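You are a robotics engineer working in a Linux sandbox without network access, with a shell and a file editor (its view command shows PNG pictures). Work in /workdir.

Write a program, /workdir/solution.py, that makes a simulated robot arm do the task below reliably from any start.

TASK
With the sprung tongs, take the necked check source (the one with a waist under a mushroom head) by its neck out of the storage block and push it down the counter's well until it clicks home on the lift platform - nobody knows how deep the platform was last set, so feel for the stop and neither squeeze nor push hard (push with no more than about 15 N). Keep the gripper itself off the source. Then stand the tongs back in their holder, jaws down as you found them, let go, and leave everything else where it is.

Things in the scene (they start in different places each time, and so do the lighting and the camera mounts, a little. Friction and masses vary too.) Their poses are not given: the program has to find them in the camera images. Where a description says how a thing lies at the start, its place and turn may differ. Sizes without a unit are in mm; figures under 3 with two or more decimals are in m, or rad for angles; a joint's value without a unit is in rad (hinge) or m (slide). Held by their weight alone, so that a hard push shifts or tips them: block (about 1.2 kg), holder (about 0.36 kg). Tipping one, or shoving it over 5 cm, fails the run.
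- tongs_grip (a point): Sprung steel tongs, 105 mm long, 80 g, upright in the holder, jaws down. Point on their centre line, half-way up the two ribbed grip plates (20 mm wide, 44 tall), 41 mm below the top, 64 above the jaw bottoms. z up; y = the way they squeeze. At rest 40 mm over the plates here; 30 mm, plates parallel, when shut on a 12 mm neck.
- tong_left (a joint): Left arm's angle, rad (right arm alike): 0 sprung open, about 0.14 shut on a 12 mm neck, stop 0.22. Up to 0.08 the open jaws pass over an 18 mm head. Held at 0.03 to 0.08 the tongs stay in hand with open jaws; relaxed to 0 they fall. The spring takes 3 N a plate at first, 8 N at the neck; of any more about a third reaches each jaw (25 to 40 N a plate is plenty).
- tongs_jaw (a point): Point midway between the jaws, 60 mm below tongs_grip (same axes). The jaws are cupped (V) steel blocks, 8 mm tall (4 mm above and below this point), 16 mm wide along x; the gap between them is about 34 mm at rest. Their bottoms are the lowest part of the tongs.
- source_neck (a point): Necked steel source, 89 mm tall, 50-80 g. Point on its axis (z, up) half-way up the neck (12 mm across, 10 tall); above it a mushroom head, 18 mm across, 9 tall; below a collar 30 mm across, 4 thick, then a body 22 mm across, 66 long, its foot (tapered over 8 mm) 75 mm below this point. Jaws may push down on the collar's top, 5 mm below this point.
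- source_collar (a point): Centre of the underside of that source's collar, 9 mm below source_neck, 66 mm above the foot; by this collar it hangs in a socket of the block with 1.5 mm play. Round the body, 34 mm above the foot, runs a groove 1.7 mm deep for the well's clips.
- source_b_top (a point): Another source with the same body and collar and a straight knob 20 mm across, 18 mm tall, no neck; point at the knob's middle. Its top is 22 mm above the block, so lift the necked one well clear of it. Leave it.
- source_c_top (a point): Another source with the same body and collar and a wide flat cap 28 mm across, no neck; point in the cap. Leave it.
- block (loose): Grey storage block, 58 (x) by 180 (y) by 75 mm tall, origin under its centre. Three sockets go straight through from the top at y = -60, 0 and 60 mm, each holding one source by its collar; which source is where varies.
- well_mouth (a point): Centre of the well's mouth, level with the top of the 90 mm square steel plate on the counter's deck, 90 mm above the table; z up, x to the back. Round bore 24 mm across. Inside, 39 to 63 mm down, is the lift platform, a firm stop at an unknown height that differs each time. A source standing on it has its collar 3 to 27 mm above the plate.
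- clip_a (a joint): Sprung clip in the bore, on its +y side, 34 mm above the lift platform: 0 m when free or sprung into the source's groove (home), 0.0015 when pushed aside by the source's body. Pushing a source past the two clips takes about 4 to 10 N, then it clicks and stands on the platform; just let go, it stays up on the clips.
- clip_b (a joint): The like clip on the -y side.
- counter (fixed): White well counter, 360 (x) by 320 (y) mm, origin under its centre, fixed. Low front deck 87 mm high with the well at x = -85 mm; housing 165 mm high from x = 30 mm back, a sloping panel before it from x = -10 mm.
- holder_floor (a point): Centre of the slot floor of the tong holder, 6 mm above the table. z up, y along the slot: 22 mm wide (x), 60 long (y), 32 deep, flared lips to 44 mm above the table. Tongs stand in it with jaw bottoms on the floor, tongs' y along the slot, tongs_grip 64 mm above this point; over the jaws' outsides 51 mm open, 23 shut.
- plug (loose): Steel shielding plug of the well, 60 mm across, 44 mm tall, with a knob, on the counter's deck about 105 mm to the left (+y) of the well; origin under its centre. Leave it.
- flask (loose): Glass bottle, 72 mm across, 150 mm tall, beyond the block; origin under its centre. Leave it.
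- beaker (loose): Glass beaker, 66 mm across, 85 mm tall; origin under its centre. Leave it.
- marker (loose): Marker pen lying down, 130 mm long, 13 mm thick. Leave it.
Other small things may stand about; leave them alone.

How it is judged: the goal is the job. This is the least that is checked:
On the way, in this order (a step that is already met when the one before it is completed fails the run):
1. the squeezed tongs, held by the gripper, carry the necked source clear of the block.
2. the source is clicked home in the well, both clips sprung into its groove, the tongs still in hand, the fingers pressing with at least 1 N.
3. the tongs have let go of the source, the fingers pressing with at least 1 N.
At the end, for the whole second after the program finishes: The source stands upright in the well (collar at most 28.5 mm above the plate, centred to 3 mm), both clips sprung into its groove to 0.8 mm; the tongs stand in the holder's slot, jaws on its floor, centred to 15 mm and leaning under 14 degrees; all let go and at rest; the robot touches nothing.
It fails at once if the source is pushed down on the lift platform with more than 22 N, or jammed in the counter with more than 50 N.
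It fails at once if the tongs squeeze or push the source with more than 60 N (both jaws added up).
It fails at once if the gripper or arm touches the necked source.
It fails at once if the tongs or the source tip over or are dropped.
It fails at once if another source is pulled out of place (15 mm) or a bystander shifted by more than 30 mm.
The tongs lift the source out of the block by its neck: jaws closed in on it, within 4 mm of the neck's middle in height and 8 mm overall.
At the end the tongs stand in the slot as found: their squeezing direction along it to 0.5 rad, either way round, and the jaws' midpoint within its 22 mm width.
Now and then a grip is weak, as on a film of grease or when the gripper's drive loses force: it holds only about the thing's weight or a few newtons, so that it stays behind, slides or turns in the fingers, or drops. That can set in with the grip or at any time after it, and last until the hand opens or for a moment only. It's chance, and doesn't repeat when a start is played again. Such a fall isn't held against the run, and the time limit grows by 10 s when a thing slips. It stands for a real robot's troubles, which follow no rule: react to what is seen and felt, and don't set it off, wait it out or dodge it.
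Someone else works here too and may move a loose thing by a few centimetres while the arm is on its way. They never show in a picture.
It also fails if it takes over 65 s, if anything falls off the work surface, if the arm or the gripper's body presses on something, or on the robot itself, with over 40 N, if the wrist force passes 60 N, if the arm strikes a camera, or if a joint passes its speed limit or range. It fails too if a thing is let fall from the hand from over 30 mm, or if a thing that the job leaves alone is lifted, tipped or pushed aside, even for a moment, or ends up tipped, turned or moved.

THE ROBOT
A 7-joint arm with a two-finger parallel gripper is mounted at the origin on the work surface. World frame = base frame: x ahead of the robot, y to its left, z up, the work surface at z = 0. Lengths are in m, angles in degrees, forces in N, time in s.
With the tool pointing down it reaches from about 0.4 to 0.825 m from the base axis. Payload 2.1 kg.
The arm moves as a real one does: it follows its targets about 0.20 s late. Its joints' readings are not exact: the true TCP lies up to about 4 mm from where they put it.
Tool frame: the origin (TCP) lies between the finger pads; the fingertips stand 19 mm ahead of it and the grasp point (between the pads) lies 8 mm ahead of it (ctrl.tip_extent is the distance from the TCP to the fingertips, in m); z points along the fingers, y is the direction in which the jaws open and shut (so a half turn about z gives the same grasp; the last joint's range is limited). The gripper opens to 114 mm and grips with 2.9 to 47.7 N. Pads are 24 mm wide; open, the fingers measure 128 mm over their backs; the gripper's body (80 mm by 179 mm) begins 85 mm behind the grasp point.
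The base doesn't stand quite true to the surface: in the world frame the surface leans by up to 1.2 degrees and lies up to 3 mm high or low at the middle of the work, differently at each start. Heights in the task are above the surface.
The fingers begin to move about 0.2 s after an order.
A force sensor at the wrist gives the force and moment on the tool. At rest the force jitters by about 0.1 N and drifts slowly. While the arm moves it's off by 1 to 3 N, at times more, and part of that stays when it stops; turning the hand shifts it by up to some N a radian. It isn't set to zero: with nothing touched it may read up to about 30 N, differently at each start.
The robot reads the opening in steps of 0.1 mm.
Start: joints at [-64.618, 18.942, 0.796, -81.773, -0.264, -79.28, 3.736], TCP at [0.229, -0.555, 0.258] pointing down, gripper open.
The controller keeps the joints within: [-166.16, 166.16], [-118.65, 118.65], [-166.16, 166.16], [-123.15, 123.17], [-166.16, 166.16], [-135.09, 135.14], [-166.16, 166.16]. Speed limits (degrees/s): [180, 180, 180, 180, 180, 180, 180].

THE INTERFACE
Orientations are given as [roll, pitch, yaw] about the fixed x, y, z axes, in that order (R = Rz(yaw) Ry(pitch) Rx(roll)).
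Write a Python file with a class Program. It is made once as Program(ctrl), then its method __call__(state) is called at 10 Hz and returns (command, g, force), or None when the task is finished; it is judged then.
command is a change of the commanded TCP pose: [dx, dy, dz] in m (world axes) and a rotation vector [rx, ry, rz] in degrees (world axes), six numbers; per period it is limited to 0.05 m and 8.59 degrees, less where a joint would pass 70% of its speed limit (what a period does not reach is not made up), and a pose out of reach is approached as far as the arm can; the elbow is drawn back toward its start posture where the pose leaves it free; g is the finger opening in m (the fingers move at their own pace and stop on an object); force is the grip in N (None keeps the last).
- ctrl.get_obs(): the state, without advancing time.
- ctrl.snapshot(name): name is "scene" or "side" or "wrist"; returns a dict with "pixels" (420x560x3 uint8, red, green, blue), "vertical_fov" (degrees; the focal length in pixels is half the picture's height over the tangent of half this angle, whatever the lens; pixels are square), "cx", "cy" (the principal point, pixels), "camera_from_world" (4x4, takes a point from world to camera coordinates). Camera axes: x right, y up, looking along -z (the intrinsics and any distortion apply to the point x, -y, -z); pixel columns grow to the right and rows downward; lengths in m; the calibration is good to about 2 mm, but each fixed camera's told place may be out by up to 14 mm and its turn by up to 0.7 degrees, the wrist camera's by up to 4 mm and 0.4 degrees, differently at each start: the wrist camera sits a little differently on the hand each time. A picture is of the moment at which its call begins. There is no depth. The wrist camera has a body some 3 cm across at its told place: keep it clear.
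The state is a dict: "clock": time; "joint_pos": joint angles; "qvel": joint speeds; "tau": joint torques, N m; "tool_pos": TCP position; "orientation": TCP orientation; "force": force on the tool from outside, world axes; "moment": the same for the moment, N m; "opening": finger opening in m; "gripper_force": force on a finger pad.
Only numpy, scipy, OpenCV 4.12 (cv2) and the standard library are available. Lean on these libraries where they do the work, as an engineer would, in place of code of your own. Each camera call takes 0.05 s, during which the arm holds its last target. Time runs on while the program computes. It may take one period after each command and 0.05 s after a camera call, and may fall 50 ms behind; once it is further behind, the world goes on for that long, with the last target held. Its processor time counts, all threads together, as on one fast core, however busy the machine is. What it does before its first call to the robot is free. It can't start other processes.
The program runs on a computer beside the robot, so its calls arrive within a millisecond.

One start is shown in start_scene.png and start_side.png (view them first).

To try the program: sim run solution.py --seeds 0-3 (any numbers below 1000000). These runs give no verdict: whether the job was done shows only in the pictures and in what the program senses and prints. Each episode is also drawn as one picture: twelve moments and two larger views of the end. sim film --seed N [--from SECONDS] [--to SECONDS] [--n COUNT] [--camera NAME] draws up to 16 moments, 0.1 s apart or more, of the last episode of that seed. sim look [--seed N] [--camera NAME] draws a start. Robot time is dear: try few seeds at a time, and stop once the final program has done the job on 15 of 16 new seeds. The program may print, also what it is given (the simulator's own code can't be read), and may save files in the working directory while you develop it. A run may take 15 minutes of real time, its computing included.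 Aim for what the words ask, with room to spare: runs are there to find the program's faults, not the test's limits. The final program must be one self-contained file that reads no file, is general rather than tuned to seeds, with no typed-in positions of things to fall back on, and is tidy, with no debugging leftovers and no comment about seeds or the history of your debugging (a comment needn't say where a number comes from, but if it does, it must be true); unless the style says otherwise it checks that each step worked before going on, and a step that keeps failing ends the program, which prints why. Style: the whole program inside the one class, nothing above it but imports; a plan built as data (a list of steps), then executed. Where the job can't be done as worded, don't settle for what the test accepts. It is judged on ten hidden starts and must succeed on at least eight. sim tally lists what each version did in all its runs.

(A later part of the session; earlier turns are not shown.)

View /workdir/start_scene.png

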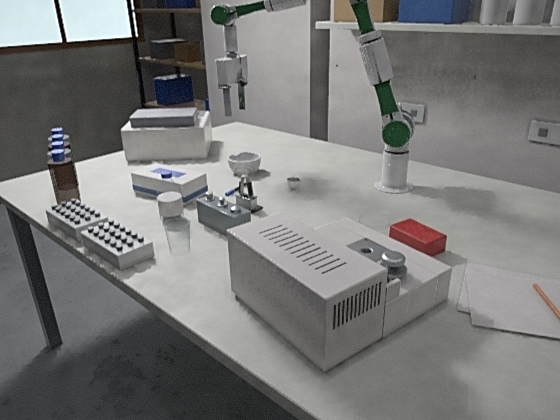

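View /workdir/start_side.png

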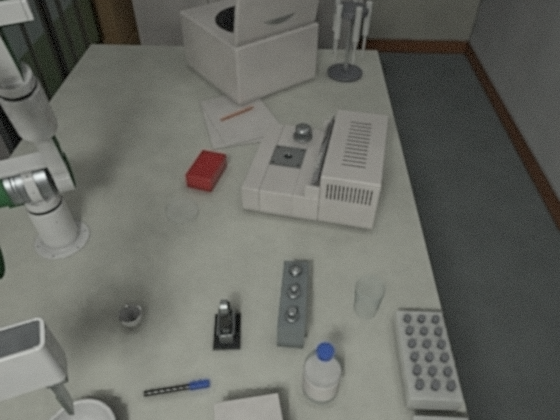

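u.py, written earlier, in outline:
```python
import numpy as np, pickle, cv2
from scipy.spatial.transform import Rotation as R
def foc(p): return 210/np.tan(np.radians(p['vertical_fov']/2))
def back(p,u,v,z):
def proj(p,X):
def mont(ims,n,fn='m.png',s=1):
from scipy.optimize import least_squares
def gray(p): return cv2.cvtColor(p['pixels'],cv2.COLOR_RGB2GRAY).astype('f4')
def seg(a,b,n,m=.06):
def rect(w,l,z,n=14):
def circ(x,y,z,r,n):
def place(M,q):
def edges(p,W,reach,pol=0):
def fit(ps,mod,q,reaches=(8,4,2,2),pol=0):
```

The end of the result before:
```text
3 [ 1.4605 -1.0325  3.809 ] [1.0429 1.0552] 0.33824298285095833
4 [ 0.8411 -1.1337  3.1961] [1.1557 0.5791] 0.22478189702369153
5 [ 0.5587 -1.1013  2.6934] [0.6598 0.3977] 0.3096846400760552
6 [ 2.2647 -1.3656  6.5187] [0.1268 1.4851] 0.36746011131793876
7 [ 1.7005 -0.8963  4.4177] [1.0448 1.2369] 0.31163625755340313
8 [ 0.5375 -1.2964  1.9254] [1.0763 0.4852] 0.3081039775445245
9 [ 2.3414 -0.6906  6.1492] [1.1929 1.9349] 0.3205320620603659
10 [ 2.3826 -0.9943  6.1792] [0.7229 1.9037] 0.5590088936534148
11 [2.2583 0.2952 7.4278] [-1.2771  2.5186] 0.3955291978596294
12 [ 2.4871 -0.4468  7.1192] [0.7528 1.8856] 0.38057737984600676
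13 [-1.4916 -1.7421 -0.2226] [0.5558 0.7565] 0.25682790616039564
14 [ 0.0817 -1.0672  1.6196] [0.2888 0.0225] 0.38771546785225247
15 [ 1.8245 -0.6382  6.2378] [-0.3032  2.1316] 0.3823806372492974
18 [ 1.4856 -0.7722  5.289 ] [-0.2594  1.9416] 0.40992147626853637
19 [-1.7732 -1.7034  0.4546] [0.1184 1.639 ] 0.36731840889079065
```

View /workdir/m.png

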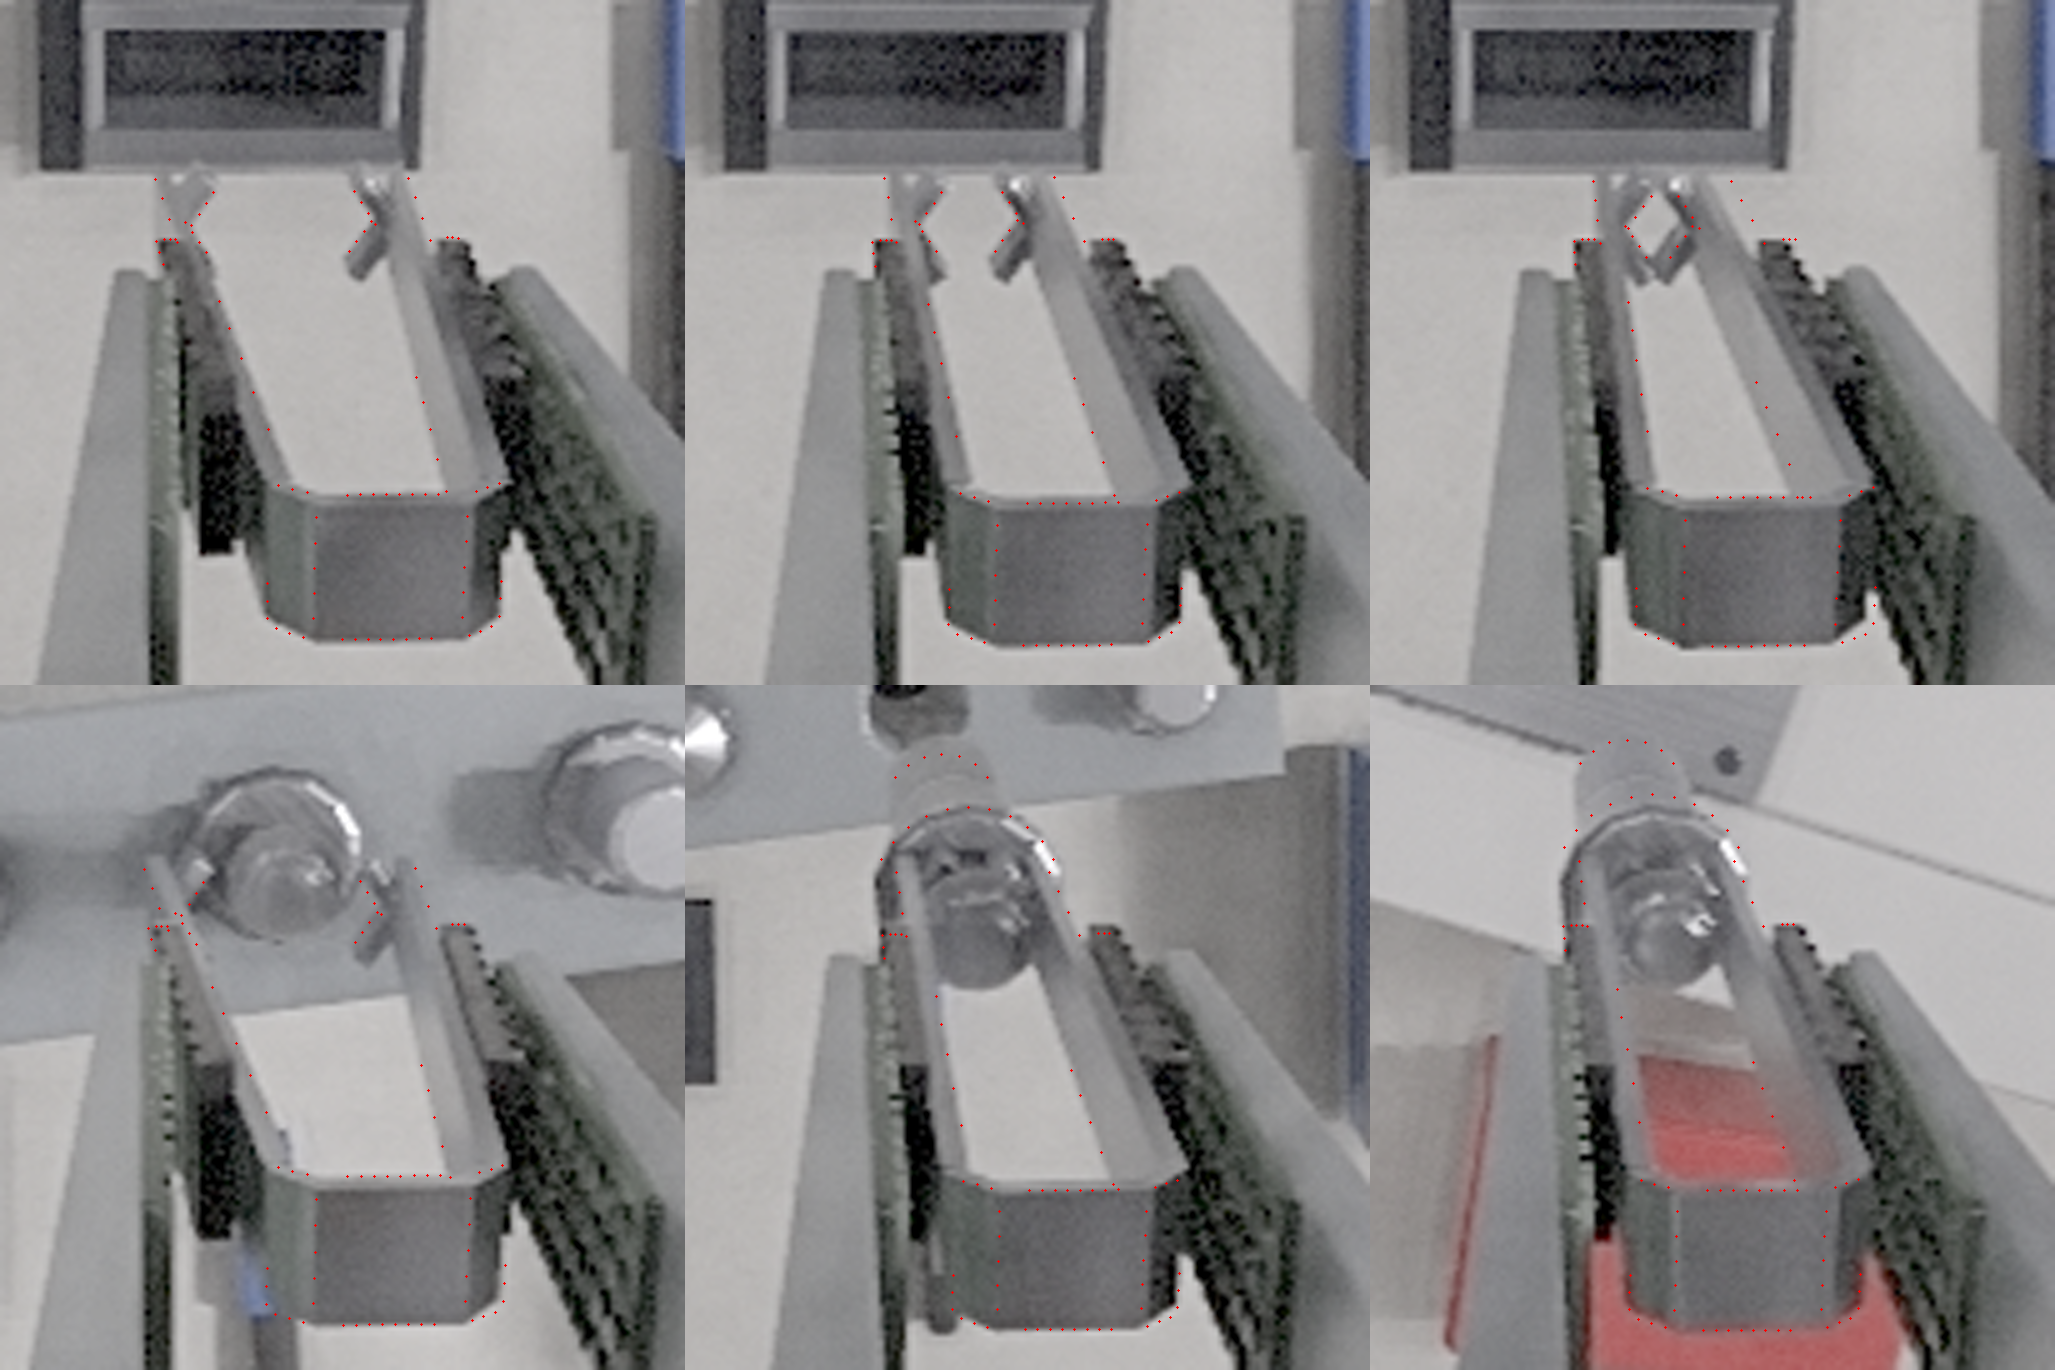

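```bash
cd /workdir; cat > t6.py <<'E'
from u import *
r,l=pickle.load(open('d/p2.pkl','rb')); r1,_=pickle.load(open('d/p1.pkl','rb'))
# back-project picked corners onto known planes, in the tool frame
def bp(i,X,Y,axis,val,x0):
    n,p,st=r[i]; u=265+(X-x0+.5)/6-.5; v=190+(Y+.5)/6-.5
    T=np.linalg.inv(p['camera_from_world']); d=T[:3,:3]@np.array([(u-p['cx'])/foc(p),-(v-p['cy'])/foc(p),-1])
    Rt=R.from_euler('xyz',st['orientation'],degrees=True)*R.from_euler('x',np.pi)
    o=Rt.inv().apply(T[:3,3]-st['tool_pos'])+[0,0,.008]; d=Rt.inv().apply(d)
    return ((o+d*(val/1000-o[axis])/d[axis])*1000).round(1)
for n,X,Y,a,v in [('top fl',300,587,2,41),('top fr',490,587,2,41),('top bl',300,752,2,41),('top br',480,749,2,41),('ch bl',240,717,0,-7.5),('ch br',521,717,0,-7.5),('inner f',380,574,0,6.5),
 ('plate Lf out',112,270,2,-22),('plate Lf in',135,270,2,-22),('plate Rf in',446,270,2,-22),('plate Rf out',481,270,2,-22),('plate Lb out',160,646,2,22),('plate Lb in',200,646,2,22),('pad L top back',135,880,1,18.5),('pad R top back',665,880,1,-18.5),('pad L tip',120,317,1,18.5),
 ('apexL',152,253,2,-56),('apexR',372,253,2,-64),('lipRb',335,298,2,-64),('lipRf',342,195,2,-64),('lipLf',182,208,2,-56)]: print(n,bp(3,X,Y,a,v,0))
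for n,X,Y,a,v in [('top bl',1735,757,2,41),('top br',1915,755,2,41),('plate Rf in',1848,270,2,-22),('plate Rf out',1882,270,2,-22),('plate Lb',1640,650,2,22),('collar',1705,127,2,-69),('collarL',1592,230,2,-67),('foot',1670,45,2,-127),('bodyL',1606,100,2,-127)]: print(n,bp(14,X,Y,a,v,1440))
E
python3 t6.py
```

```text
top fl [ 6.3  4.5 41. ]
top fr [ 6.3 -9.7 41. ]
top bl [-7.6  4.1 41. ]
top br [-7.4 -9.6 41. ]
ch bl [-7.5  8.4 36.4]
ch br [ -7.5 -13.7  36.4]
inner f [ 6.5 -1.7 39.4]
plate Lf out [  9.5  18.4 -22. ]
plate Lf in [  9.5  16.  -22. ]
plate Rf in [  9.5 -17.  -22. ]
plate Rf out [  9.5 -20.8 -22. ]
plate Lb out [-9.6 14.3 22. ]
plate Lb in [-9.6 10.9 22. ]
pad L top back [ 70.1  18.5 162.1]
pad R top back [ -5.7 -18.5  59. ]
pad L tip [ 68.   18.5 149.2]
apexL [ -0.   13.4 -56. ]
apexR [ -2.7 -15.2 -64. ]
lipRb [ -8.9 -10.6 -64. ]
lipRf [  5.1 -11.1 -64. ]
lipLf [  5.9   9.7 -56. ]
top bl [-8.   4.5 41. ]
top br [-7.9 -9.2 41. ]
plate Rf in [  9.5 -13.  -22. ]
plate Rf out [  9.5 -16.6 -22. ]
plate Lb [-10.   10.9  22. ]
collar [ 12.8  -1.4 -69. ]
collarL [ -0.5  13.2 -67. ]
foot [  11.1   -0.5 -127. ]
bodyL [   2.1    9.7 -127. ]
```

```bash
cd /workdir; cat > solution.py <<'E'
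from collections import Counter, namedtuple

import cv2
import numpy as np
from scipy.optimize import least_squares
from scipy.spatial.transform import Rotation


class Program:
    """Moves the necked check source from its block into the counter's well with the tongs.

    A pose is [x, y, z, roll, pitch, yaw] in m and rad. The hand frame is the tool frame
    turned so that its z points up. An outline has one row per edge sample: the point, its
    tangent, and 1 if the edge is known to be dark on its left as seen from above.
    Tongs and targets are measured with the same wrist camera, so that the error of its
    mount largely cancels.
    """

    PERIOD = 0.1
    START_TCP = (0.229, -0.555, 0.258)
    START_YAW = np.radians(-67.6)
    REACH = 0.83
    TRIES = 4

    # Distances below the tongs' grip point.
    JAW, JAW_BOTTOM, FOOT = 0.060, 0.064, 0.135
    GRASP_POINT = 0.008

    # Heights above the table.
    SLOT_FLOOR, TONGS_TOP = 0.006, 0.111
    BLOCK_TOP, COLLAR_TOP, SOURCE_TOP = 0.075, 0.079, 0.098
    WELL_MOUTH, ABOVE_ALL = 0.090, 0.190
    SOCKETS = (-0.06, 0.0, 0.06)

    # Finger openings, and forces in N.
    CLEAR, HOLD, SQUEEZE = 0.070, 0.037, 0.024
    ON_NECK = (0.0293, 0.0315)
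    GRIP_FORCE, STOP_FORCE = 28.0, 11.0
    SENSOR_TO_FOOT = 0.30

    View = namedtuple("View", "grey extrinsic focal centre free hand")

    class Fault(Exception):
        """A step did not work; `kind` picks the remedy in the plan."""

        def __init__(self, why, kind="retry"):
            super().__init__(why)
            self.kind = kind

    def __init__(self, ctrl):
        self.ctrl = ctrl
        self.state = None
        self.target = np.array(self.START_TCP)
        self.attitude = Rotation.from_euler("z", self.START_YAW)
        self.opening = self.CLEAR

        self.outlines = self.make_outlines()
        self.poses = {}
        self.grip = None
        self.first_grip = None
        self.loaded = False
        self.socket = None
        self.wrong_sockets = set()
        self.collar_in_well = None

        # Each step comes with the steps to run, by kind of fault, before it is tried again.
        regrasp = [self.stow_tongs, self.take_tongs]
        self.plan = [
            (self.survey, {}),
            (self.take_tongs, {}),
            (self.take_source, {"slip": regrasp}),
            (self.seat_source, {"slip": [self.release_source, *regrasp, self.regrip_source]}),
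            (self.release_source, {}),
            (self.stow_tongs, {}),
        ]
        self.commands = self.execute()

    def __call__(self, state):
        self.state = state
        return next(self.commands, None)

    def execute(self):
        todo = list(self.plan)
        faults = Counter()
        while todo:
            step, remedies = todo[0]
            try:
                yield from step()
            except self.Fault as fault:
                faults[step] += 1
                print(f"{self.state['clock']:.1f} s, {step.__name__}: {fault}")
                if fault.kind == "fatal" or faults[step] >= self.TRIES:
                    print(f"Stopped in {step.__name__}: {fault}")
                    return
                todo[:0] = [(remedy, {}) for remedy in remedies.get(fault.kind, [])]
            else:
                todo.pop(0)
        print("Done: the source is home and the tongs stand in their holder.")

    # ------------------------------------------------------------------ steps

    def survey(self):
        """Find holder, block and well roughly, in the side camera's picture."""
        yield from self.wait(1)
        view = self.look("side")
        yaws = np.radians(np.arange(-90, 90, 6))
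        for name, softness, least in (("holder", 0.1, 0.35), ("block", 0.02, 0.3), ("well", 0.03, 0.5)):
            taken = [pose[:2] for other, pose in self.poses.items() if other != name]
            pose, score = self.search(view, self.outlines[name + " afar"], (0.54, 0.0), (0.29, 0.5),
                                      0.003, yaws[8:23] if name == "well" else yaws, softness, taken)
            if score < least:
                raise self.Fault(f"the {name} is not to be seen")
            self.poses[name] = pose

    def take_tongs(self):
        self.opening = self.CLEAR
        self.grip = None
        hover = self.TONGS_TOP + self.ctrl.tip_extent + 0.022
        for _ in range(3):
            holder = self.poses["holder"]
            yield from self.travel(*self.hand_at(holder, (0, 0, hover)), self.ABOVE_ALL + 0.02)
            if self.locate("holder") < 0.012:
                break
        else:
            raise self.Fault("the holder does not stay put")
        tongs = self.find_standing_tongs()
        yield from self.move(self.hand_at(tongs, (0, 0, hover - tongs[2] + self.poses["holder"][2])), settle=0)
        yield from self.lower(*self.hand_at(tongs, (0, 0, self.GRASP_POINT)), speed=0.08, limit=6.0)
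        yield from self.settle()

        yield from self.set_fingers(0.046, settle=False)
        yield from self.set_fingers(self.HOLD, rate=0.02)
        self.grip = np.array([0, 0, -self.GRASP_POINT, 0, 0, 0])
        try:
            self.check_pressing("retry")
            self.track_tongs(fresh=True)
            self.first_grip = self.grip
            yield from self.rise(0.02, speed=0.06)
            self.check_grip("retry")
        except self.Fault:
            yield from self.move(self.hand_at(tongs, (0, 0, self.GRASP_POINT)), speed=0.06)
            yield from self.let_go_of_tongs()
            raise
        yield from self.rise(self.SOURCE_TOP - self.SLOT_FLOOR - 0.005, settle=0)

    def take_source(self):
        hover = self.SOURCE_TOP + 0.012
        for _ in range(3):
            stand_off = self.tongs_at(self.poses["block"], (-0.06, 0, hover + 0.012), self.JAW_BOTTOM)
            yield from self.travel(*stand_off, stand_off[0][2])
            self.check_grip()
            if self.locate("block") < 0.03:
                break
        self.socket = self.pick_socket()
        for _ in range(3):
            yield from self.move(self.tongs_at(self.poses["block"], (0, self.socket, hover), self.JAW_BOTTOM))
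            self.check_grip()
            if self.locate("block") < 0.005:
                break
        else:
            raise self.Fault("the block does not stay put")
        collar = self.shifted(self.poses["block"], (0, self.socket, self.COLLAR_TOP))
        yield from self.grip_neck(collar)

        seated = self.target.copy()
        try:
            yield from self.rise(0.015, speed=0.03, settle=0)
            self.check_neck()
            self.check_grip()
        except self.Fault:
            yield from self.move((seated, self.attitude), speed=0.04)
            yield from self.release_source()
            raise
        yield from self.rise(0.065, speed=0.12, settle=0)

    def seat_source(self):
        if self.collar_in_well is None:
            yield from self.enter_well()
        yield from self.push_home()

    def regrip_source(self):
        """Take hold again of a source that was left part-way down the well."""
        above = self.tongs_at(self.collar_in_well, (0, 0, 0.035), self.JAW_BOTTOM)
        yield from self.travel(*above, self.ABOVE_ALL + self.GRASP_POINT + self.JAW_BOTTOM + 0.02)
        self.check_grip("retry")
        yield from self.grip_neck(self.collar_in_well, doubt=0.008)

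    def release_source(self):
        yield from self.set_fingers(self.HOLD, rate=0.03)
        self.loaded = False
        self.check_pressing()
        if self.state["opening"] < self.HOLD - 0.001:
            raise self.Fault("the tongs do not open")
        yield from self.rise(0.035, speed=0.07, settle=0)

    def stow_tongs(self):
        self.check_pressing()
        hover = self.SOURCE_TOP + 0.015
        for _ in range(3):
            stand_off = self.tongs_at(self.poses["holder"], (-0.015, 0, hover), self.JAW_BOTTOM)
            yield from self.travel(*stand_off, self.ABOVE_ALL + self.GRASP_POINT + self.JAW_BOTTOM)
            self.check_pressing()
            self.track_tongs()
            if self.locate("holder") < 0.012:
                break
        for _ in range(3):
            yield from self.move(self.tongs_at(self.poses["holder"], (0, 0, 0.06), self.JAW_BOTTOM))
            self.check_pressing()
            self.track_tongs()
            if self.locate("holder") < 0.005:
                break
        else:
            raise self.Fault("the holder does not stay put")
        floor = self.shifted(self.poses["holder"], (0, 0, self.SLOT_FLOOR))
        yield from self.touch_down(floor, 0.007, speed=0.06)
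        yield from self.let_go_of_tongs()
        self.locate("holder")
        self.find_standing_tongs()

    # --------------------------------------------------------- parts of steps

    def let_go_of_tongs(self):
        yield from self.set_fingers(0.045, rate=0.02, settle=False)
        yield from self.set_fingers(self.CLEAR)
        self.grip = None
        yield from self.rise(0.075, speed=0.15)

    def grip_neck(self, collar, doubt=0.005):
        """Lower the open jaws over the head until they rest on the collar, and shut them."""
        yield from self.touch_down(collar, doubt, speed=0.035)
        self.check_grip(back_off=None)
        yield from self.set_fingers(0.031, rate=0.03, settle=False)
        yield from self.set_fingers(self.SQUEEZE)
        self.loaded = True
        try:
            if self.state["opening"] > 0.0338 and self.state["gripper_force"] > 0.8 * self.GRIP_FORCE:
                self.wrong_sockets.add(self.socket)
            self.check_neck()
        except self.Fault:
            yield from self.release_source()
            raise

    def touch_down(self, surface, doubt, speed):
        """Set the jaws' bottoms down on a surface whose height is known to within `doubt`."""
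        position, attitude = self.tongs_at(surface, (0, 0, 0), self.JAW_BOTTOM)
        start = self.target[2]
        yield from self.move(([*position[:2], start], attitude), settle=0.3)
        yield from self.lower(position + (0, 0, doubt), attitude, speed, limit=4.0)
        yield from self.wait(2)
        rest = self.state["force"][2]
        while self.state["force"][2] - rest < 1.3:
            if self.target[2] < position[2] - doubt - 0.003:
                yield from self.rise(start - self.target[2], speed=0.08)
                raise self.Fault("the jaws met nothing where they should")
            yield self.command((0, 0, -0.0006))
        yield self.command((0, 0, self.state["tool_pos"][2] + 0.0006 - self.target[2]))
        yield from self.wait(1)

    def enter_well(self):
        """Carry the source over the well and stop with its foot just above the mouth."""
        for _ in range(2):
            stand_off = self.tongs_at(self.poses["well"], (-0.06, 0, self.WELL_MOUTH + 0.03), self.FOOT)
            yield from self.travel(*stand_off, self.ABOVE_ALL + self.GRASP_POINT + self.FOOT)
            self.check_neck("fatal")
            self.track_tongs()
            if self.locate("well") < 0.04:
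                break
        yield from self.move(self.tongs_at(self.poses["well"], (0, 0, self.WELL_MOUTH + 0.012), self.FOOT))
        self.track_tongs()
        self.locate("well")
        yield from self.move(self.tongs_at(self.poses["well"], (0, 0, self.WELL_MOUTH + 0.007), self.FOOT))

    def push_home(self):
        """Push past the clips until the platform is felt, giving way sideways to the bore."""
        rest_force, rest_moment = self.state["force"], self.state["moment"]
        start_grip = self.grip
        ticks = 0
        while True:
            depth = self.foot_depth()
            push = self.state["force"][2] - rest_force[2]
            if push > (self.STOP_FORCE if depth > 0.004 else 5.0):
                break
            ticks += 1
            if ticks % 6 == 0 and push < 5.0:
                self.track_tongs()
            slid = self.grip[2] - start_grip[2]
            if slid > 0.008 or depth > 0.070 or not self.on_neck():
                yield from self.unload(0.001)
                self.collar_in_well = self.shifted(self.poses["well"], (0, 0, self.WELL_MOUTH + 0.07 - depth))
                raise self.Fault("the grip gave way during the push", "slip")
            moment = self.state["moment"] - rest_moment
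            side = np.array([-moment[1], moment[0]]) / self.SENSOR_TO_FOOT
            give = np.clip(0.0002 * (side - np.clip(side, -0.3, 0.3)), -0.0003, 0.0003)
            step = 0.0012 if depth < 0.032 and push < 6.0 else 0.0006
            yield self.command((*give, -step))
        yield from self.unload(0.001)
        self.track_tongs()
        depth = self.foot_depth()
        if depth < 0.035:
            yield from self.rise(max(depth, 0) + 0.015, speed=0.04)
            self.collar_in_well = None
            raise self.Fault(f"the source jammed {1000 * depth:.0f} mm down")
        print(f"The source stands on the platform, {1000 * depth:.0f} mm down.")

    def foot_depth(self):
        foot = self.shifted(self.compose(self.hand_pose(self.state), self.grip), (0, 0, -self.FOOT))
        return self.poses["well"][2] + self.WELL_MOUTH - foot[2]

    # ----------------------------------------------------------------- checks

    def check_pressing(self, kind="fatal"):
        if self.state["gripper_force"] < 1.0:
            raise self.Fault("the tongs are not in the hand", kind)

    def on_neck(self):
        return self.ON_NECK[0] < self.state["opening"] < self.ON_NECK[1]

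    def check_neck(self, kind="slip"):
        self.check_pressing()
        if not self.on_neck():
            raise self.Fault(f"the jaws are not on the neck (fingers {1000 * self.state['opening']:.1f} mm apart)", kind)

    def check_grip(self, kind="slip", back_off=None):
        self.check_pressing("retry" if kind == "retry" else "fatal")
        self.track_tongs()
        change = self.grip - self.first_grip
        if np.linalg.norm(change[:3]) > 0.005 or abs(change[4]) > np.radians(5):
            raise self.Fault("the tongs slipped in the fingers", kind)

    # ----------------------------------------------------------------- motion

    def command(self, shift=(0, 0, 0), turn=(0, 0, 0)):
        self.target = self.target + shift
        self.attitude = Rotation.from_rotvec(turn) * self.attitude
        return [*shift, *np.degrees(turn)], self.opening, self.GRIP_FORCE

    def wait(self, periods):
        for _ in range(periods):
            yield self.command()

    def settle(self, longest=0.8):
        """Wait for the arm to catch up with its target."""
        for waited in range(round(longest / self.PERIOD)):
            if waited >= 3 and np.linalg.norm(self.state["tool_pos"] - self.target) < 0.0012:
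                return
            yield self.command()

    def move(self, *waypoints, speed=0.42, settle=0.8):
        """Move through (position, attitude) waypoints, rounding the corners a little."""
        position, attitude = self.target, self.attitude
        steps = np.zeros((0, 6))
        for next_position, next_attitude in waypoints:
            shift = np.asarray(next_position) - position
            turn = (next_attitude * attitude.inv()).as_rotvec()
            length, angle = np.linalg.norm(shift), np.linalg.norm(turn)
            if length < 0.0002 and angle < 0.001:
                continue
            seconds = max(1.5 * length / speed, 1.5 * angle / 1.2, np.sqrt(6 * length / 1.2))
            t = np.linspace(0, 1, int(np.ceil(seconds / self.PERIOD)) + 1)
            leg = np.outer(np.diff(t * t * (3 - 2 * t)), np.r_[shift, turn])
            overlap = min(len(steps), len(leg), 9) // 3
            steps = np.vstack([steps, np.zeros((len(leg) - overlap, 6))])
            steps[-len(leg):] += leg
            position, attitude = position + shift, next_attitude
        for step in steps:
            yield self.command(step[:3], step[3:])
        yield from self.settle(settle)

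    def travel(self, position, attitude, height):
        """Go to a pose; if it is far, by way of the given height of the TCP."""
        waypoints = []
        if np.linalg.norm((position - self.target)[:2]) > 0.09:
            height = max(height, position[2])
            waypoints = [([*self.target[:2], max(height, self.target[2])], self.attitude),
                         ([*position[:2], height], attitude)]
        yield from self.move(*waypoints, (position, attitude))

    def rise(self, distance, speed=0.25, settle=0.8):
        yield from self.move((self.target + (0, 0, distance), self.attitude), speed=speed, settle=settle)

    def lower(self, position, attitude, speed, limit):
        """Go down to a pose; on meeting anything, go back up and report it."""
        start, rest = self.target.copy(), self.state["force"]
        for command in self.move((position, attitude), speed=1.5 * speed, settle=0.2):
            yield command
            if self.state["force"][2] - rest[2] > limit:
                yield from self.unload(0.004)
                yield from self.move((start, attitude), speed=0.1)
                raise self.Fault("met something on the way down")

    def unload(self, distance):
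        yield self.command((0, 0, self.state["tool_pos"][2] + distance - self.target[2]))
        yield from self.wait(2)

    def set_fingers(self, opening, rate=None, settle=True):
        while rate and abs(opening - self.opening) > rate * self.PERIOD:
            self.opening = min(max(self.opening, self.state["opening"] - 0.008), self.state["opening"] + 0.008)
            self.opening += np.sign(opening - self.opening) * rate * self.PERIOD
            yield self.command()
        self.opening = opening
        yield from self.wait(5 if settle else 2)

    # --------------------------------------------------------------- geometry

    @staticmethod
    def turn_of(pose):
        return Rotation.from_euler("xyz", pose[..., 3:])

    def shifted(self, pose, offset):
        return np.r_[pose[:3] + self.turn_of(pose).apply(offset), pose[3:]]

    def compose(self, outer, inner):
        return np.r_[self.shifted(outer, inner[:3])[:3], (self.turn_of(outer) * self.turn_of(inner)).as_euler("xyz")]

    @staticmethod
    def hand_pose(state):
        tool = Rotation.from_euler("xyz", state["orientation"], degrees=True)
        return np.r_[state["tool_pos"], (tool * Rotation.from_euler("x", np.pi)).as_euler("xyz")]

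    def hand_at(self, pose, offset):
        return self.shifted(pose, offset)[:3], Rotation.from_euler("z", pose[5])

    def tongs_at(self, pose, offset, below):
        """The hand's pose that hangs the tongs plumb, with a point of their axis at the given place."""
        attitude = Rotation.from_euler("yz", [-self.grip[4], pose[5]])
        in_hand = self.shifted(self.grip, (0, 0, -below))[:3]
        return self.shifted(pose, offset)[:3] - attitude.apply(in_hand), attitude

    def placed(self, outline, pose):
        matrix = self.turn_of(pose).as_matrix()
        return np.c_[outline[:, :3] @ matrix.T + pose[:3], outline[:, 3:6] @ matrix.T, outline[:, 6]]

    @staticmethod
    def line(start, end, count, dark=0, margin=0.1):
        start, along = np.array(start), np.subtract(end, start)
        points = start + np.outer(np.linspace(margin, 1 - margin, count), along)
        return np.c_[points, np.tile(np.r_[along / np.linalg.norm(along), dark], (count, 1))]

    @staticmethod
    def circle(centre, radius, count, dark=0):
        angle = np.linspace(0, 2 * np.pi, count, endpoint=False)
        cos, sin, zero = np.cos(angle), np.sin(angle), np.zeros(count)
        return np.c_[np.c_[cos, sin, zero] * radius + centre, -sin, cos, zero, zero + dark]

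    def rectangle(self, width, length, height, spacing, dark=0):
        corners = [(sx * width / 2, sy * length / 2, height) for sx, sy in ((1, -1), (1, 1), (-1, 1), (-1, -1))]
        return np.vstack([self.line(corners[i], corners[(i + 1) % 4], round((length, width)[i % 2] / spacing), dark, 0.06)
                          for i in range(4)])

    def make_outlines(self):
        def collars(radius, count):
            return [self.circle((0, y, 0.0775), radius, count) for y in self.SOCKETS]

        # Seen from the hand, the base's front shows its bottom edge and the slot hides most of its back.
        base = self.rectangle(0.060, 0.088, self.SLOT_FLOOR, 0.004, dark=1)
        base[base[:, 4] > 0.5, 2] = 0.0
        base = base[(base[:, 4] > -0.5) | (abs(base[:, 1]) > 0.036)]
        screws = [self.circle((x, y, self.WELL_MOUTH), 0.0033, 12, dark=1)
                  for x in (-0.036, 0.036) for y in (-0.036, 0.036)]
        return {
            "holder afar": self.rectangle(0.060, 0.088, self.SLOT_FLOOR, 0.007, dark=1),
            "block afar": np.vstack([self.rectangle(0.058, 0.180, self.BLOCK_TOP, 0.011, dark=1), *collars(0.014, 8)]),
            "well afar": np.vstack([self.rectangle(0.09, 0.09, self.WELL_MOUTH, 0.009, dark=1),
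                                    self.circle((0, 0, self.WELL_MOUTH), 0.012, 12, dark=1)]),
            "holder": base,
            "block": np.vstack([self.rectangle(0.058, 0.180, self.BLOCK_TOP, 0.005), *collars(0.015, 16)]),
            "well": np.vstack([*screws, self.circle((0, 0, self.WELL_MOUTH), 0.0123, 24, dark=1)]),
        }

    def tongs_outline(self, opening, jaws):
        """The edges of the tongs that the wrist camera sees, about their grip point."""
        line = self.line
        bow = [(-0.011, 0.0366), (-0.007, 0.041), (0.007, 0.041), (0.011, 0.0366)]
        edges = [line((-0.007, *a), (-0.007, *b), count, margin=0.2) for a, b, count in zip(bow, bow[1:], (3, 8, 3))]
        edges += [line((-0.007, *corner), (0.007, *corner), 4, margin=0.2) for corner in bow[1:3]]
        edges += [line((-0.007, *corner), (-0.002, *corner), 3, margin=0.2) for corner in bow[::3]]
        hinge = np.array([0, 0.0105, 0.036])
        swing = np.r_[hinge, np.clip((opening - 0.030) / 0.092, -0.02, 0.14), 0, 0]
        for side in (1, -1):
            arm = [line((0.010, 0.0113, -0.022), (0.010, 0.015, -0.022), 5, margin=0.3)]
            if side > 0:
                arm += [line((0.010, 0.015, -0.022), (0.010, 0.015, -0.014), 3),
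                        line((0.007, 0.0095, -0.010), (0.007, 0.0095, 0.030), 5)]
            else:
                arm += [line((-0.007, 0.0095, -0.020), (-0.007, 0.0095, 0.015), 5),
                        line((0.010, 0.0113, -0.022), (0.010, 0.0113, -0.016), 2)]
            if jaws:
                arm += [line((0.007, 0.0113, -0.032), (0.007, 0.0113, -0.060), 4)]
            arm = np.vstack(arm)
            arm[:, :3] -= hinge
            edges.append(self.placed(arm, swing) * (1, side, 1, 1, side, 1, 1))
        return np.vstack(edges)

    # ----------------------------------------------------------------- vision

    def look(self, camera="wrist"):
        """A picture, with a mask of the pixels that the hand and its load leave free."""
        state = self.ctrl.get_obs()
        shot = self.ctrl.snapshot(camera)
        pixels = shot["pixels"]
        grey = cv2.cvtColor(pixels, cv2.COLOR_RGB2GRAY) if camera == "wrist" else pixels.max(axis=2)
        view = self.View(grey.astype(np.float32), np.asarray(shot["camera_from_world"]),
                         len(pixels) / 2 / np.tan(np.radians(shot["vertical_fov"]) / 2),
                         np.array([shot["cx"], shot["cy"]]), np.ones(grey.shape, np.uint8), self.hand_pose(state))
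        if camera == "wrist":
            half = state["opening"] / 2
            boxes = [(view.hand, (0.014, 0.008, 0.05), (0, side * (half + 0.005), 0.029)) for side in (1, -1)]
            boxes.append((view.hand, (0.044, 0.1, 0.001), (0, 0, 0.075)))
            if self.grip is not None:
                tongs = self.compose(view.hand, self.grip)
                boxes.append((tongs, (0.010, half + 0.004, 0.053), (0, 0, -0.011)))
                if self.loaded:
                    boxes.append((tongs, (0.013, 0.014, 0.036), (0, 0, -0.1)))
            signs = np.array([(x, y, z) for x in (-1, 1) for y in (-1, 1) for z in (-1, 1)])
            for pose, size, middle in boxes:
                corners = self.project(view, self.turn_of(pose).apply(signs * size + middle) + pose[:3])
                cv2.fillConvexPoly(view.free, cv2.convexHull(corners.astype(np.int32)), 0)
        return view

    @staticmethod
    def project(view, points):
        local = points @ view.extrinsic[:3, :3].T + view.extrinsic[:3, 3]
        return view.centre + view.focal * local[..., :2] * (1, -1) / -local[..., 2:]

    @staticmethod
    def sample(image, pixels):
        return cv2.remap(image, np.atleast_3d(pixels).astype(np.float32), None, cv2.INTER_LINEAR)

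    def search(self, view, outline, centre, span, cell, yaws, softness, taken=()):
        """Match a flat outline over a grid of places and yaws; returns the best pose and its score."""
        height = np.median(outline[:, 2])
        border = int(np.linalg.norm(outline[:, :2], axis=1).max() / cell) + 2
        nx, ny = (2 * round(half / cell) + 1 for half in span)
        axes = [middle + cell * (np.arange(count + 2 * border) - count // 2 - border)
                for middle, count in zip(centre, (nx, ny))]
        grid = np.stack(np.meshgrid(*axes, [height], indexing="ij"), axis=-1)[:, :, 0]
        pixels = self.project(view, grid)
        plan = self.sample(np.log(cv2.GaussianBlur(view.grey, (0, 0), 0.8) + 20), pixels)
        gx, gy = np.gradient(cv2.GaussianBlur(plan, (0, 0), 0.8))
        size = np.hypot(gx, gy) + 1e-6
        strength = size / (size + softness) * cv2.erode(self.sample(view.free, pixels), np.ones((3, 3)))
        dark = []
        for angle in np.arange(24, dtype=np.float32) * np.float32(np.pi / 12):
            aligned = np.maximum(gx * np.cos(angle) + gy * np.sin(angle), 0) / size
            dark.append(cv2.dilate(strength * cv2.pow(aligned, 6), np.ones((2, 2))))
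        responses = [[np.maximum(dark[k], dark[k - 12]) for k in range(12)] * 2, dark]

        places = grid[border:-border, border:-border, :2]
        allowed = np.linalg.norm(places, axis=-1) < self.REACH
        for place in taken:
            allowed &= np.linalg.norm(places - place, axis=-1) > 0.07
        best = (None, -1.0)
        for yaw in yaws:
            turned = self.placed(outline, np.array([0, 0, 0, 0, 0, yaw]))
            offsets = np.round(turned[:, :2] / cell).astype(int) + border
            directions = np.round(np.arctan2(-turned[:, 3], turned[:, 4]) * 12 / np.pi).astype(int)
            score = np.zeros((nx, ny), np.float32)
            for (i, j), direction, signed in zip(offsets, directions, outline[:, 6].astype(int)):
                score += responses[signed][direction % 24][i:i + nx, j:j + ny]
            score *= allowed / len(outline)
            if score.max() > best[1]:
                best = np.r_[places.reshape(-1, 2)[score.argmax()], 0, 0, 0, yaw], score.max()
        return best

    def profiles(self, view, edges, reach):
        """Brightness slopes across projected edges: pixels, normals, offsets and slopes."""
        pixels = self.project(view, edges[:, :3])
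        along = self.project(view, edges[:, :3] + 1e-4 * edges[:, 3:6]) - pixels
        along /= np.linalg.norm(along, axis=1, keepdims=True)
        normals = along[:, ::-1] * (-1, 1)
        offsets = np.arange(-reach - 0.75, reach + 0.8, 0.25)
        across = pixels[:, None] + offsets[:, None] * normals[:, None]
        smooth = cv2.GaussianBlur(view.grey, (0, 0), 0.6)
        levels = sum(self.sample(smooth, across + k * along[:, None]) for k in (-0.8, 0, 0.8)) / 3
        slopes = levels[:, 6:] - levels[:, :-6]
        return pixels, normals, offsets[3:-3], np.where(edges[:, 6:] > 0, slopes, abs(slopes))

    def fit(self, view, outline, pose, spread, reaches, frame=None):
        """Fit an outline to the picture's edges; returns the pose and the share of edges found.

        With a `frame` the pose is relative to it and the hand's mask is ignored.
        """
        def world(pose):
            edges = self.placed(outline, pose)
            return edges if frame is None else self.placed(edges, frame)

        def misses(pose):
            return ((self.project(view, world(pose)[:, :3]) - found) * normals).sum(axis=1)

        prior = pose
        for reach in reaches:
            pixels, normals, offsets, slopes = self.profiles(view, world(pose), reach)
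            visible = self.sample(view.free, pixels[None])[0] > 0 if frame is None else np.ones(len(pixels), bool)
            peaks = (slopes * (1 - 0.3 * (offsets / reach) ** 2 * (reach > 2))).argmax(axis=1)
            found = pixels + offsets[peaks, None] * normals
            weights = visible * np.clip((slopes.max(axis=1) - 2) / 8, 0, 1)
            scale = max(reach / 4, 0.4)
            pose = least_squares(lambda p: np.r_[weights * misses(p), 0.4 * (p - prior) / spread], pose,
                                 loss=lambda z: self.robust(z, len(outline)), f_scale=scale,
                                 x_scale=(1e-3,) * 3 + (1e-2,) * 3, max_nfev=8).x
        agree = (abs(misses(pose)) < 0.9) & (weights > 0.25)
        return pose, agree.sum() / max(visible.sum(), len(outline) / 2)

    @staticmethod
    def robust(z, count):
        """Cauchy loss on the first `count` residuals, plain squares on the priors after them."""
        loss = np.array([np.log1p(z), 1 / (1 + z), 0 * z])
        loss[0, count:], loss[1, count:] = z[count:], 1
        return loss

    def locate(self, name):
        """Measure a thing's pose with the wrist camera; returns how far it is from the last estimate."""
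        view, old, outline = self.look(), self.poses[name], self.outlines[name]
        yaws = old[5] + np.radians(np.arange(-24, 25, 3))
        rough, _ = self.search(view, outline - (0, 0, -old[2], 0, 0, 0, 0), old[:2], (0.07, 0.07), 0.0015, yaws,
                               0.06 if name == "holder" else 0.015)
        rough[2] = old[2]
        pose, share = self.fit(view, outline, rough, (0.01, 0.01, 0.01, 0.004, 0.004, 0.1), (5, 3, 2, 1.5))
        if share < 0.5 or abs(pose[2]) > 0.02:
            raise self.Fault(f"the {name} is not to be seen")
        self.poses[name] = pose
        return np.linalg.norm((pose - old)[:2]) + 0.05 * abs(pose[5] - old[5])

    def best_start(self, view, outline, frame, pose, ranges):
        """Try a grid of poses about `pose`; returns the one whose outline lies best on edges."""
        poses = pose + np.stack(np.meshgrid(*ranges), axis=-1).reshape(-1, 6)
        turn = self.turn_of(frame).as_matrix()
        matrices = turn @ self.turn_of(poses).as_matrix()
        points = outline[:, :3] @ matrices.transpose(0, 2, 1) + (poses[:, :3] @ turn.T + frame[:3])[:, None]
        pixels = self.project(view, points)
        _, normals, _, _ = self.profiles(view, self.placed(self.placed(outline, pose), frame), 1)
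        smooth = cv2.GaussianBlur(np.log(view.grey + 20), (0, 0), 1.0)
        gy, gx = (self.sample(slope, pixels) for slope in np.gradient(smooth))
        across = abs(gx * normals[:, 0] + gy * normals[:, 1])
        along = abs(gx * normals[:, 1] - gy * normals[:, 0])
        return poses[(np.maximum(across - along, 0) / (across + 0.03)).sum(axis=1).argmax()]

    def find_standing_tongs(self):
        """The pose of the tongs' grip point while they stand in the holder."""
        view, holder = self.look(), self.poses["holder"]
        outline = self.tongs_outline(0.043, jaws=False)
        pose = np.array([0, 0, self.SLOT_FLOOR + self.JAW_BOTTOM, 0, 0, 0])
        across = np.arange(-0.007, 0.0071, 0.0007)
        pose = self.best_start(view, outline, holder, pose, (across, across, 0, 0, 0, (-0.07, 0, 0.07)))
        pose, share = self.fit(view, outline, pose, (0.003, 0.003, 0.001, 0.01, 0.01, 0.05), (2, 1.5), holder)
        if share < 0.4:
            raise self.Fault("the tongs are not to be seen in the holder")
        return self.compose(holder, pose)

    def track_tongs(self, fresh=False):
        """Measure how the tongs lie in the hand."""
        view = self.look()
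        outline = self.tongs_outline(self.state["opening"], jaws=not self.loaded)
        spread = (0.003, 0.001, 0.002, 0.01, 0.03, 0.003)
        pose, share = self.grip, 0.0
        if not fresh:
            pose, share = self.fit(view, outline, self.grip, spread, (2.5, 1.5), view.hand)
        if share < 0.6:
            if fresh:
                near = np.arange(-0.005, 0.0051, 0.001)
                ranges = (near, near, near[1::2], 0, (-0.03, 0, 0.03), 0)
            else:
                ranges = (np.arange(-0.006, 0.0061, 0.0012), 0, np.arange(-0.021, 0.0211, 0.0015), 0,
                          np.arange(-0.24, 0.241, 0.02), 0)
            start = self.best_start(view, outline, view.hand, self.grip, ranges)
            other = self.fit(view, outline, start, spread, (2.5, 1.5), view.hand)
            if other[1] > share + 0.1:
                pose, share = other
        if share > 0.45:
            self.grip = pose

    def pick_socket(self):
        """Tell the sources apart by the rims of their heads; returns the necked one's socket."""
        view, block = self.look(), self.poses["block"]
        heads = ((0.009, 0.091), (0.010, 0.0965), (0.014, 0.085))
        scores = np.zeros((3, 3))
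        for i, y in enumerate(self.SOCKETS):
            for j, (radius, height) in enumerate(heads):
                slopes = self.profiles(view, self.placed(self.circle((0, y, height), radius, 40), block), 0.75)[3].max(axis=1)
                scores[i, j] = np.mean(slopes / (slopes + 10))
        totals = {y: scores[i, 0] + max(scores[i - 1, 1] + scores[i - 2, 2], scores[i - 2, 1] + scores[i - 1, 2])
                  for i, y in enumerate(self.SOCKETS) if y not in self.wrong_sockets}
        if not totals:
            raise self.Fault("none of the sources has a neck", "fatal")
        return max(totals, key=totals.get)
E
cat > devtail.py <<'E'

import pickle, os, time, sys
np.set_printoptions(precision=1,suppress=True,linewidth=170)
Base=Program
def pp(p): return np.r_[p[:3]*1000,np.degrees(p[3:])]
class Program(Base):
    def __init__(s,ctrl):
        s.rec=[];s.log=[];s.fn=None
        super().__init__(ctrl)
    def __call__(s,st):
        if s.fn is None: s.fn='d/run_%d.pkl'%int(time.time()*1000); print(s.fn); s.fh=open(s.fn,'wb')
        r=super().__call__(st)
        g=s.commands; names=[]
        while g is not None and hasattr(g,'gi_code'): names.append(g.gi_code.co_name); g=g.gi_yieldfrom
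        pickle.dump(('log',st,s.target.copy(),s.opening,'/'.join(names[1:])),s.fh); s.fh.flush()
        return r
    def look(s,camera='wrist'):
        v=super().look(camera); who=sys._getframe(1).f_code.co_name
        pickle.dump(('view',who,(v.grey.astype('uint8'),)+tuple(v[1:]),s.state,{k:x.copy() for k,x in s.poses.items()},s.grip,s.loaded),s.fh)
        return v
    def fit(s,*a,**k):
        r=super().fit(*a,**k); s.sh=r[1]; return r
    def search(s,*a,**k):
        r=super().search(*a,**k); s.sc=r[1]; return r
    def locate(s,n):
        try: return super().locate(n)
        finally: print('%.1f'%s.state['clock'],n,pp(s.poses[n]),'%.2f %.2f'%(s.sc,s.sh))
    def track_tongs(s,fresh=False):
        super().track_tongs(fresh)
        if sys._getframe(1).f_code.co_name!='push_home' or s.sh<.6: print('%.1f'%s.state['clock'],'  grip',pp(s.grip),'%.2f'%s.sh,'op %.1f F %.1f'%(s.state['opening']*1000,s.state['gripper_force']))
    def find_standing_tongs(s):
        r=super().find_standing_tongs(); print('standing',pp(r-s.poses['holder']),'%.2f'%s.sh); return r
    def pick_socket(s):
        r=super().pick_socket(); print('socket',r); return r
    def touch_down(s,surface,*a,**k):
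        yield from super().touch_down(surface,*a,**k)
        print('%.1f'%s.state['clock'],'touch err',(s.state['tool_pos']-s.tongs_at(surface,(0,0,0),s.JAW_BOTTOM)[0])*1000)
E
cat > dev.sh <<'E'
cat solution.py devtail.py > dev.py; sim run dev.py --seeds $1
E
bash dev.sh 0-1
```

```text
seed 0: ran (17.97 s, 0.12 s of it while the program computed)
  peaks (forces smoothed over 0.04 s; joint_speed as a share of its limit): {'wrist_N': 1.57, 'joint_speed': 0.16}
  printed:
    d/run_1799223973694.pkl
    2.7 holder [ 474.4 -208.4    4.4   -0.    -0.     6.8] 0.76 0.98
    standing [ 2.8 -1.  70.8  0.6 -0.8 -3.3] 0.74
    6.4   grip [ 0.5 -0.6 -6.7  1.5 -0.  -0.1] 0.74 op 37.0 F 4.7
    7.3   grip [ 0.1 -0.7 -7.8  1.8 -0.5 -0.1] 0.85 op 37.0 F 4.7
    9.4   grip [-0.6 -0.9 -8.5  1.7  0.1  0. ] 0.84 op 37.0 F 4.7
    9.4 block [ 589.9 -296.4   -0.5    0.1    0.    14. ] 0.76 0.82
    socket 0.0
    10.4   grip [-0.7 -1.  -8.7  1.7  0.1  0.1] 0.79 op 37.0 F 4.7
    10.4 block [ 589.9 -296.4   -0.5    0.1    0.    14. ] 0.43 0.35
    10.4 s, take_source: the block is not to be seen
    11.4   grip [-0.9 -1.  -9.1  1.8 -0.1  0.2] 0.84 op 37.0 F 4.7
    11.4 block [ 589.9 -296.4   -0.8    0.3    0.1   13.9] 0.75 0.82
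    socket 0.0
    12.5   grip [-0.9 -1.  -8.9  1.7  0.1  0.3] 0.80 op 37.0 F 4.7
    12.5 block [ 589.9 -296.4   -0.8    0.3    0.1   13.9] 0.43 0.47
    12.5 s, take_source: the block is not to be seen
    13.5   grip [-1.1 -1.1 -9.3  1.7 -0.   0.3] 0.82 op 37.0 F 4.7
    13.5 block [ 589.9 -296.4   -0.6    0.3    0.    14.1] 0.75 0.83
    socket 0.0
    14.5   grip [-0.9 -1.  -8.9  1.8  0.1  0.4] 0.77 op 37.0 F 4.7
    14.5 block [ 589.9 -296.4   -0.6    0.3    0.    14.1] 0.43 0.47
    14.5 s, take_source: the block is not to be seen
    15.5   grip [-0.8 -0.9 -8.8  1.8  0.1  0.5] 0.82 op 37.0 F 4.7
    15.5 block [ 589.9 -296.4   -0.8    0.2    0.1   14. ] 0.76 0.79
    socket 0.0
    16.6   grip [-0.7 -0.8 -8.2  1.9  0.4  0.6] 0.75 op 37.0 F 4.7
    16.6 block [ 589.9 -296.4   -0.8    0.2    0.1   14. ] 0.42 0.36
    16.6 s, take_source: the block is not to be seen
    Stopped in take_source: the block is not to be seen
seed 1: ran (28.15 s, 0.1 s of it while the program computed)
  peaks (forces smoothed over 0.04 s; joint_speed as a share of its limit): {'wrist_N': 4.61, 'joint_speed': 0.44}
  printed:
    d/run_1799223974085.pkl
    3.0 holder [ 359.6 -307.7    9.1    0.     0.    21. ] 0.67 1.00
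    3.9 holder [ 359.5 -307.4    8.5    0.    -0.    21.2] 0.70 0.96
    standing [ 3.7 -0.4 70.3 -1.   0.3  4. ] 0.66
    7.6   grip [-2.4  2.9 -8.9  0.6  1.4 -0.1] 0.67 op 37.0 F 4.6
    8.6   grip [-2.5  2.8 -9.2  0.6  1.2 -0.2] 0.75 op 37.0 F 4.6
    10.7   grip [-2.7  2.6 -9.1  0.4  1.5 -0.2] 0.62 op 37.0 F 4.6
    10.7 block [ 450.7 -190.     1.4    0.     0.1   -7.2] 0.73 0.74
    socket 0.06
    11.9   grip [-2.9  2.6 -9.2  0.4  1.8 -0.3] 0.67 op 37.0 F 4.6
    11.9 block [ 449.9 -190.8    0.5   -0.1    0.1   -7.1] 0.45 0.71
    14.2 touch err [1.3 0.4 4. ]
    14.2   grip [-2.   3.1 -9.1  1.   2.  -0.3] 0.62 op 37.0 F 4.4
    15.8   grip [-2.1  3.8 -7.9  1.5  1.7 -0.5] 0.64 op 30.6 F 27.7
    19.2   grip [-2.3  3.7 -8.3  1.5  2.5 -0.4] 0.74 op 30.6 F 27.7
    19.2 well [569.6 157.3   0.2   0.    0.    9.9] 0.86 0.96
    20.2   grip [-2.3  3.7 -8.2  1.5  2.7 -0.3] 0.70 op 30.6 F 27.7
    20.2 well [569.6 157.3   0.2   0.    0.    9.9] 0.33 0.38
    20.2 s, seat_source: the well is not to be seen
    21.4   grip [-2.3  3.8 -8.   1.6  2.7 -0.3] 0.72 op 30.6 F 27.7
    21.4 well [569.6 157.   -0.2   0.    0.    9.9] 0.88 0.92
    22.4   grip [-2.5  3.6 -8.3  1.4  2.6 -0.3] 0.77 op 30.6 F 27.7
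    22.4 well [569.6 157.   -0.2   0.    0.    9.9] 0.33 0.36
    22.4 s, seat_source: the well is not to be seen
    23.6   grip [-2.2  3.8 -7.9  1.5  2.7 -0.2] 0.66 op 30.6 F 27.7
    23.6 well [569.6 157.    0.1   0.    0.   10. ] 0.88 0.99
    24.6   grip [-2.5  3.7 -8.3  1.5  2.7 -0.1] 0.74 op 30.6 F 27.7
    24.6 well [569.6 157.    0.1   0.    0.   10. ] 0.33 0.38
    24.6 s, seat_source: the well is not to be seen
    25.6   grip [-2.4  3.8 -8.   1.6  2.7 -0.1] 0.68 op 30.6 F 27.7
    25.6 well [569.7 157.1  -0.    0.    0.   10. ] 0.88 0.93
    26.8   grip [-2.5  3.7 -8.3  1.4  2.7 -0. ] 0.72 op 30.6 F 27.7
    26.8 well [569.7 157.1  -0.    0.    0.   10. ] 0.34 0.35
    26.8 s, seat_source: the well is not to be seen
    Stopped in seat_source: the well is not to be seen
seed 0 drawn, picture: /workdir/pics/film_5_0.png
seed 1 drawn, picture: /workdir/pics/film_5_1.png
2 run
```

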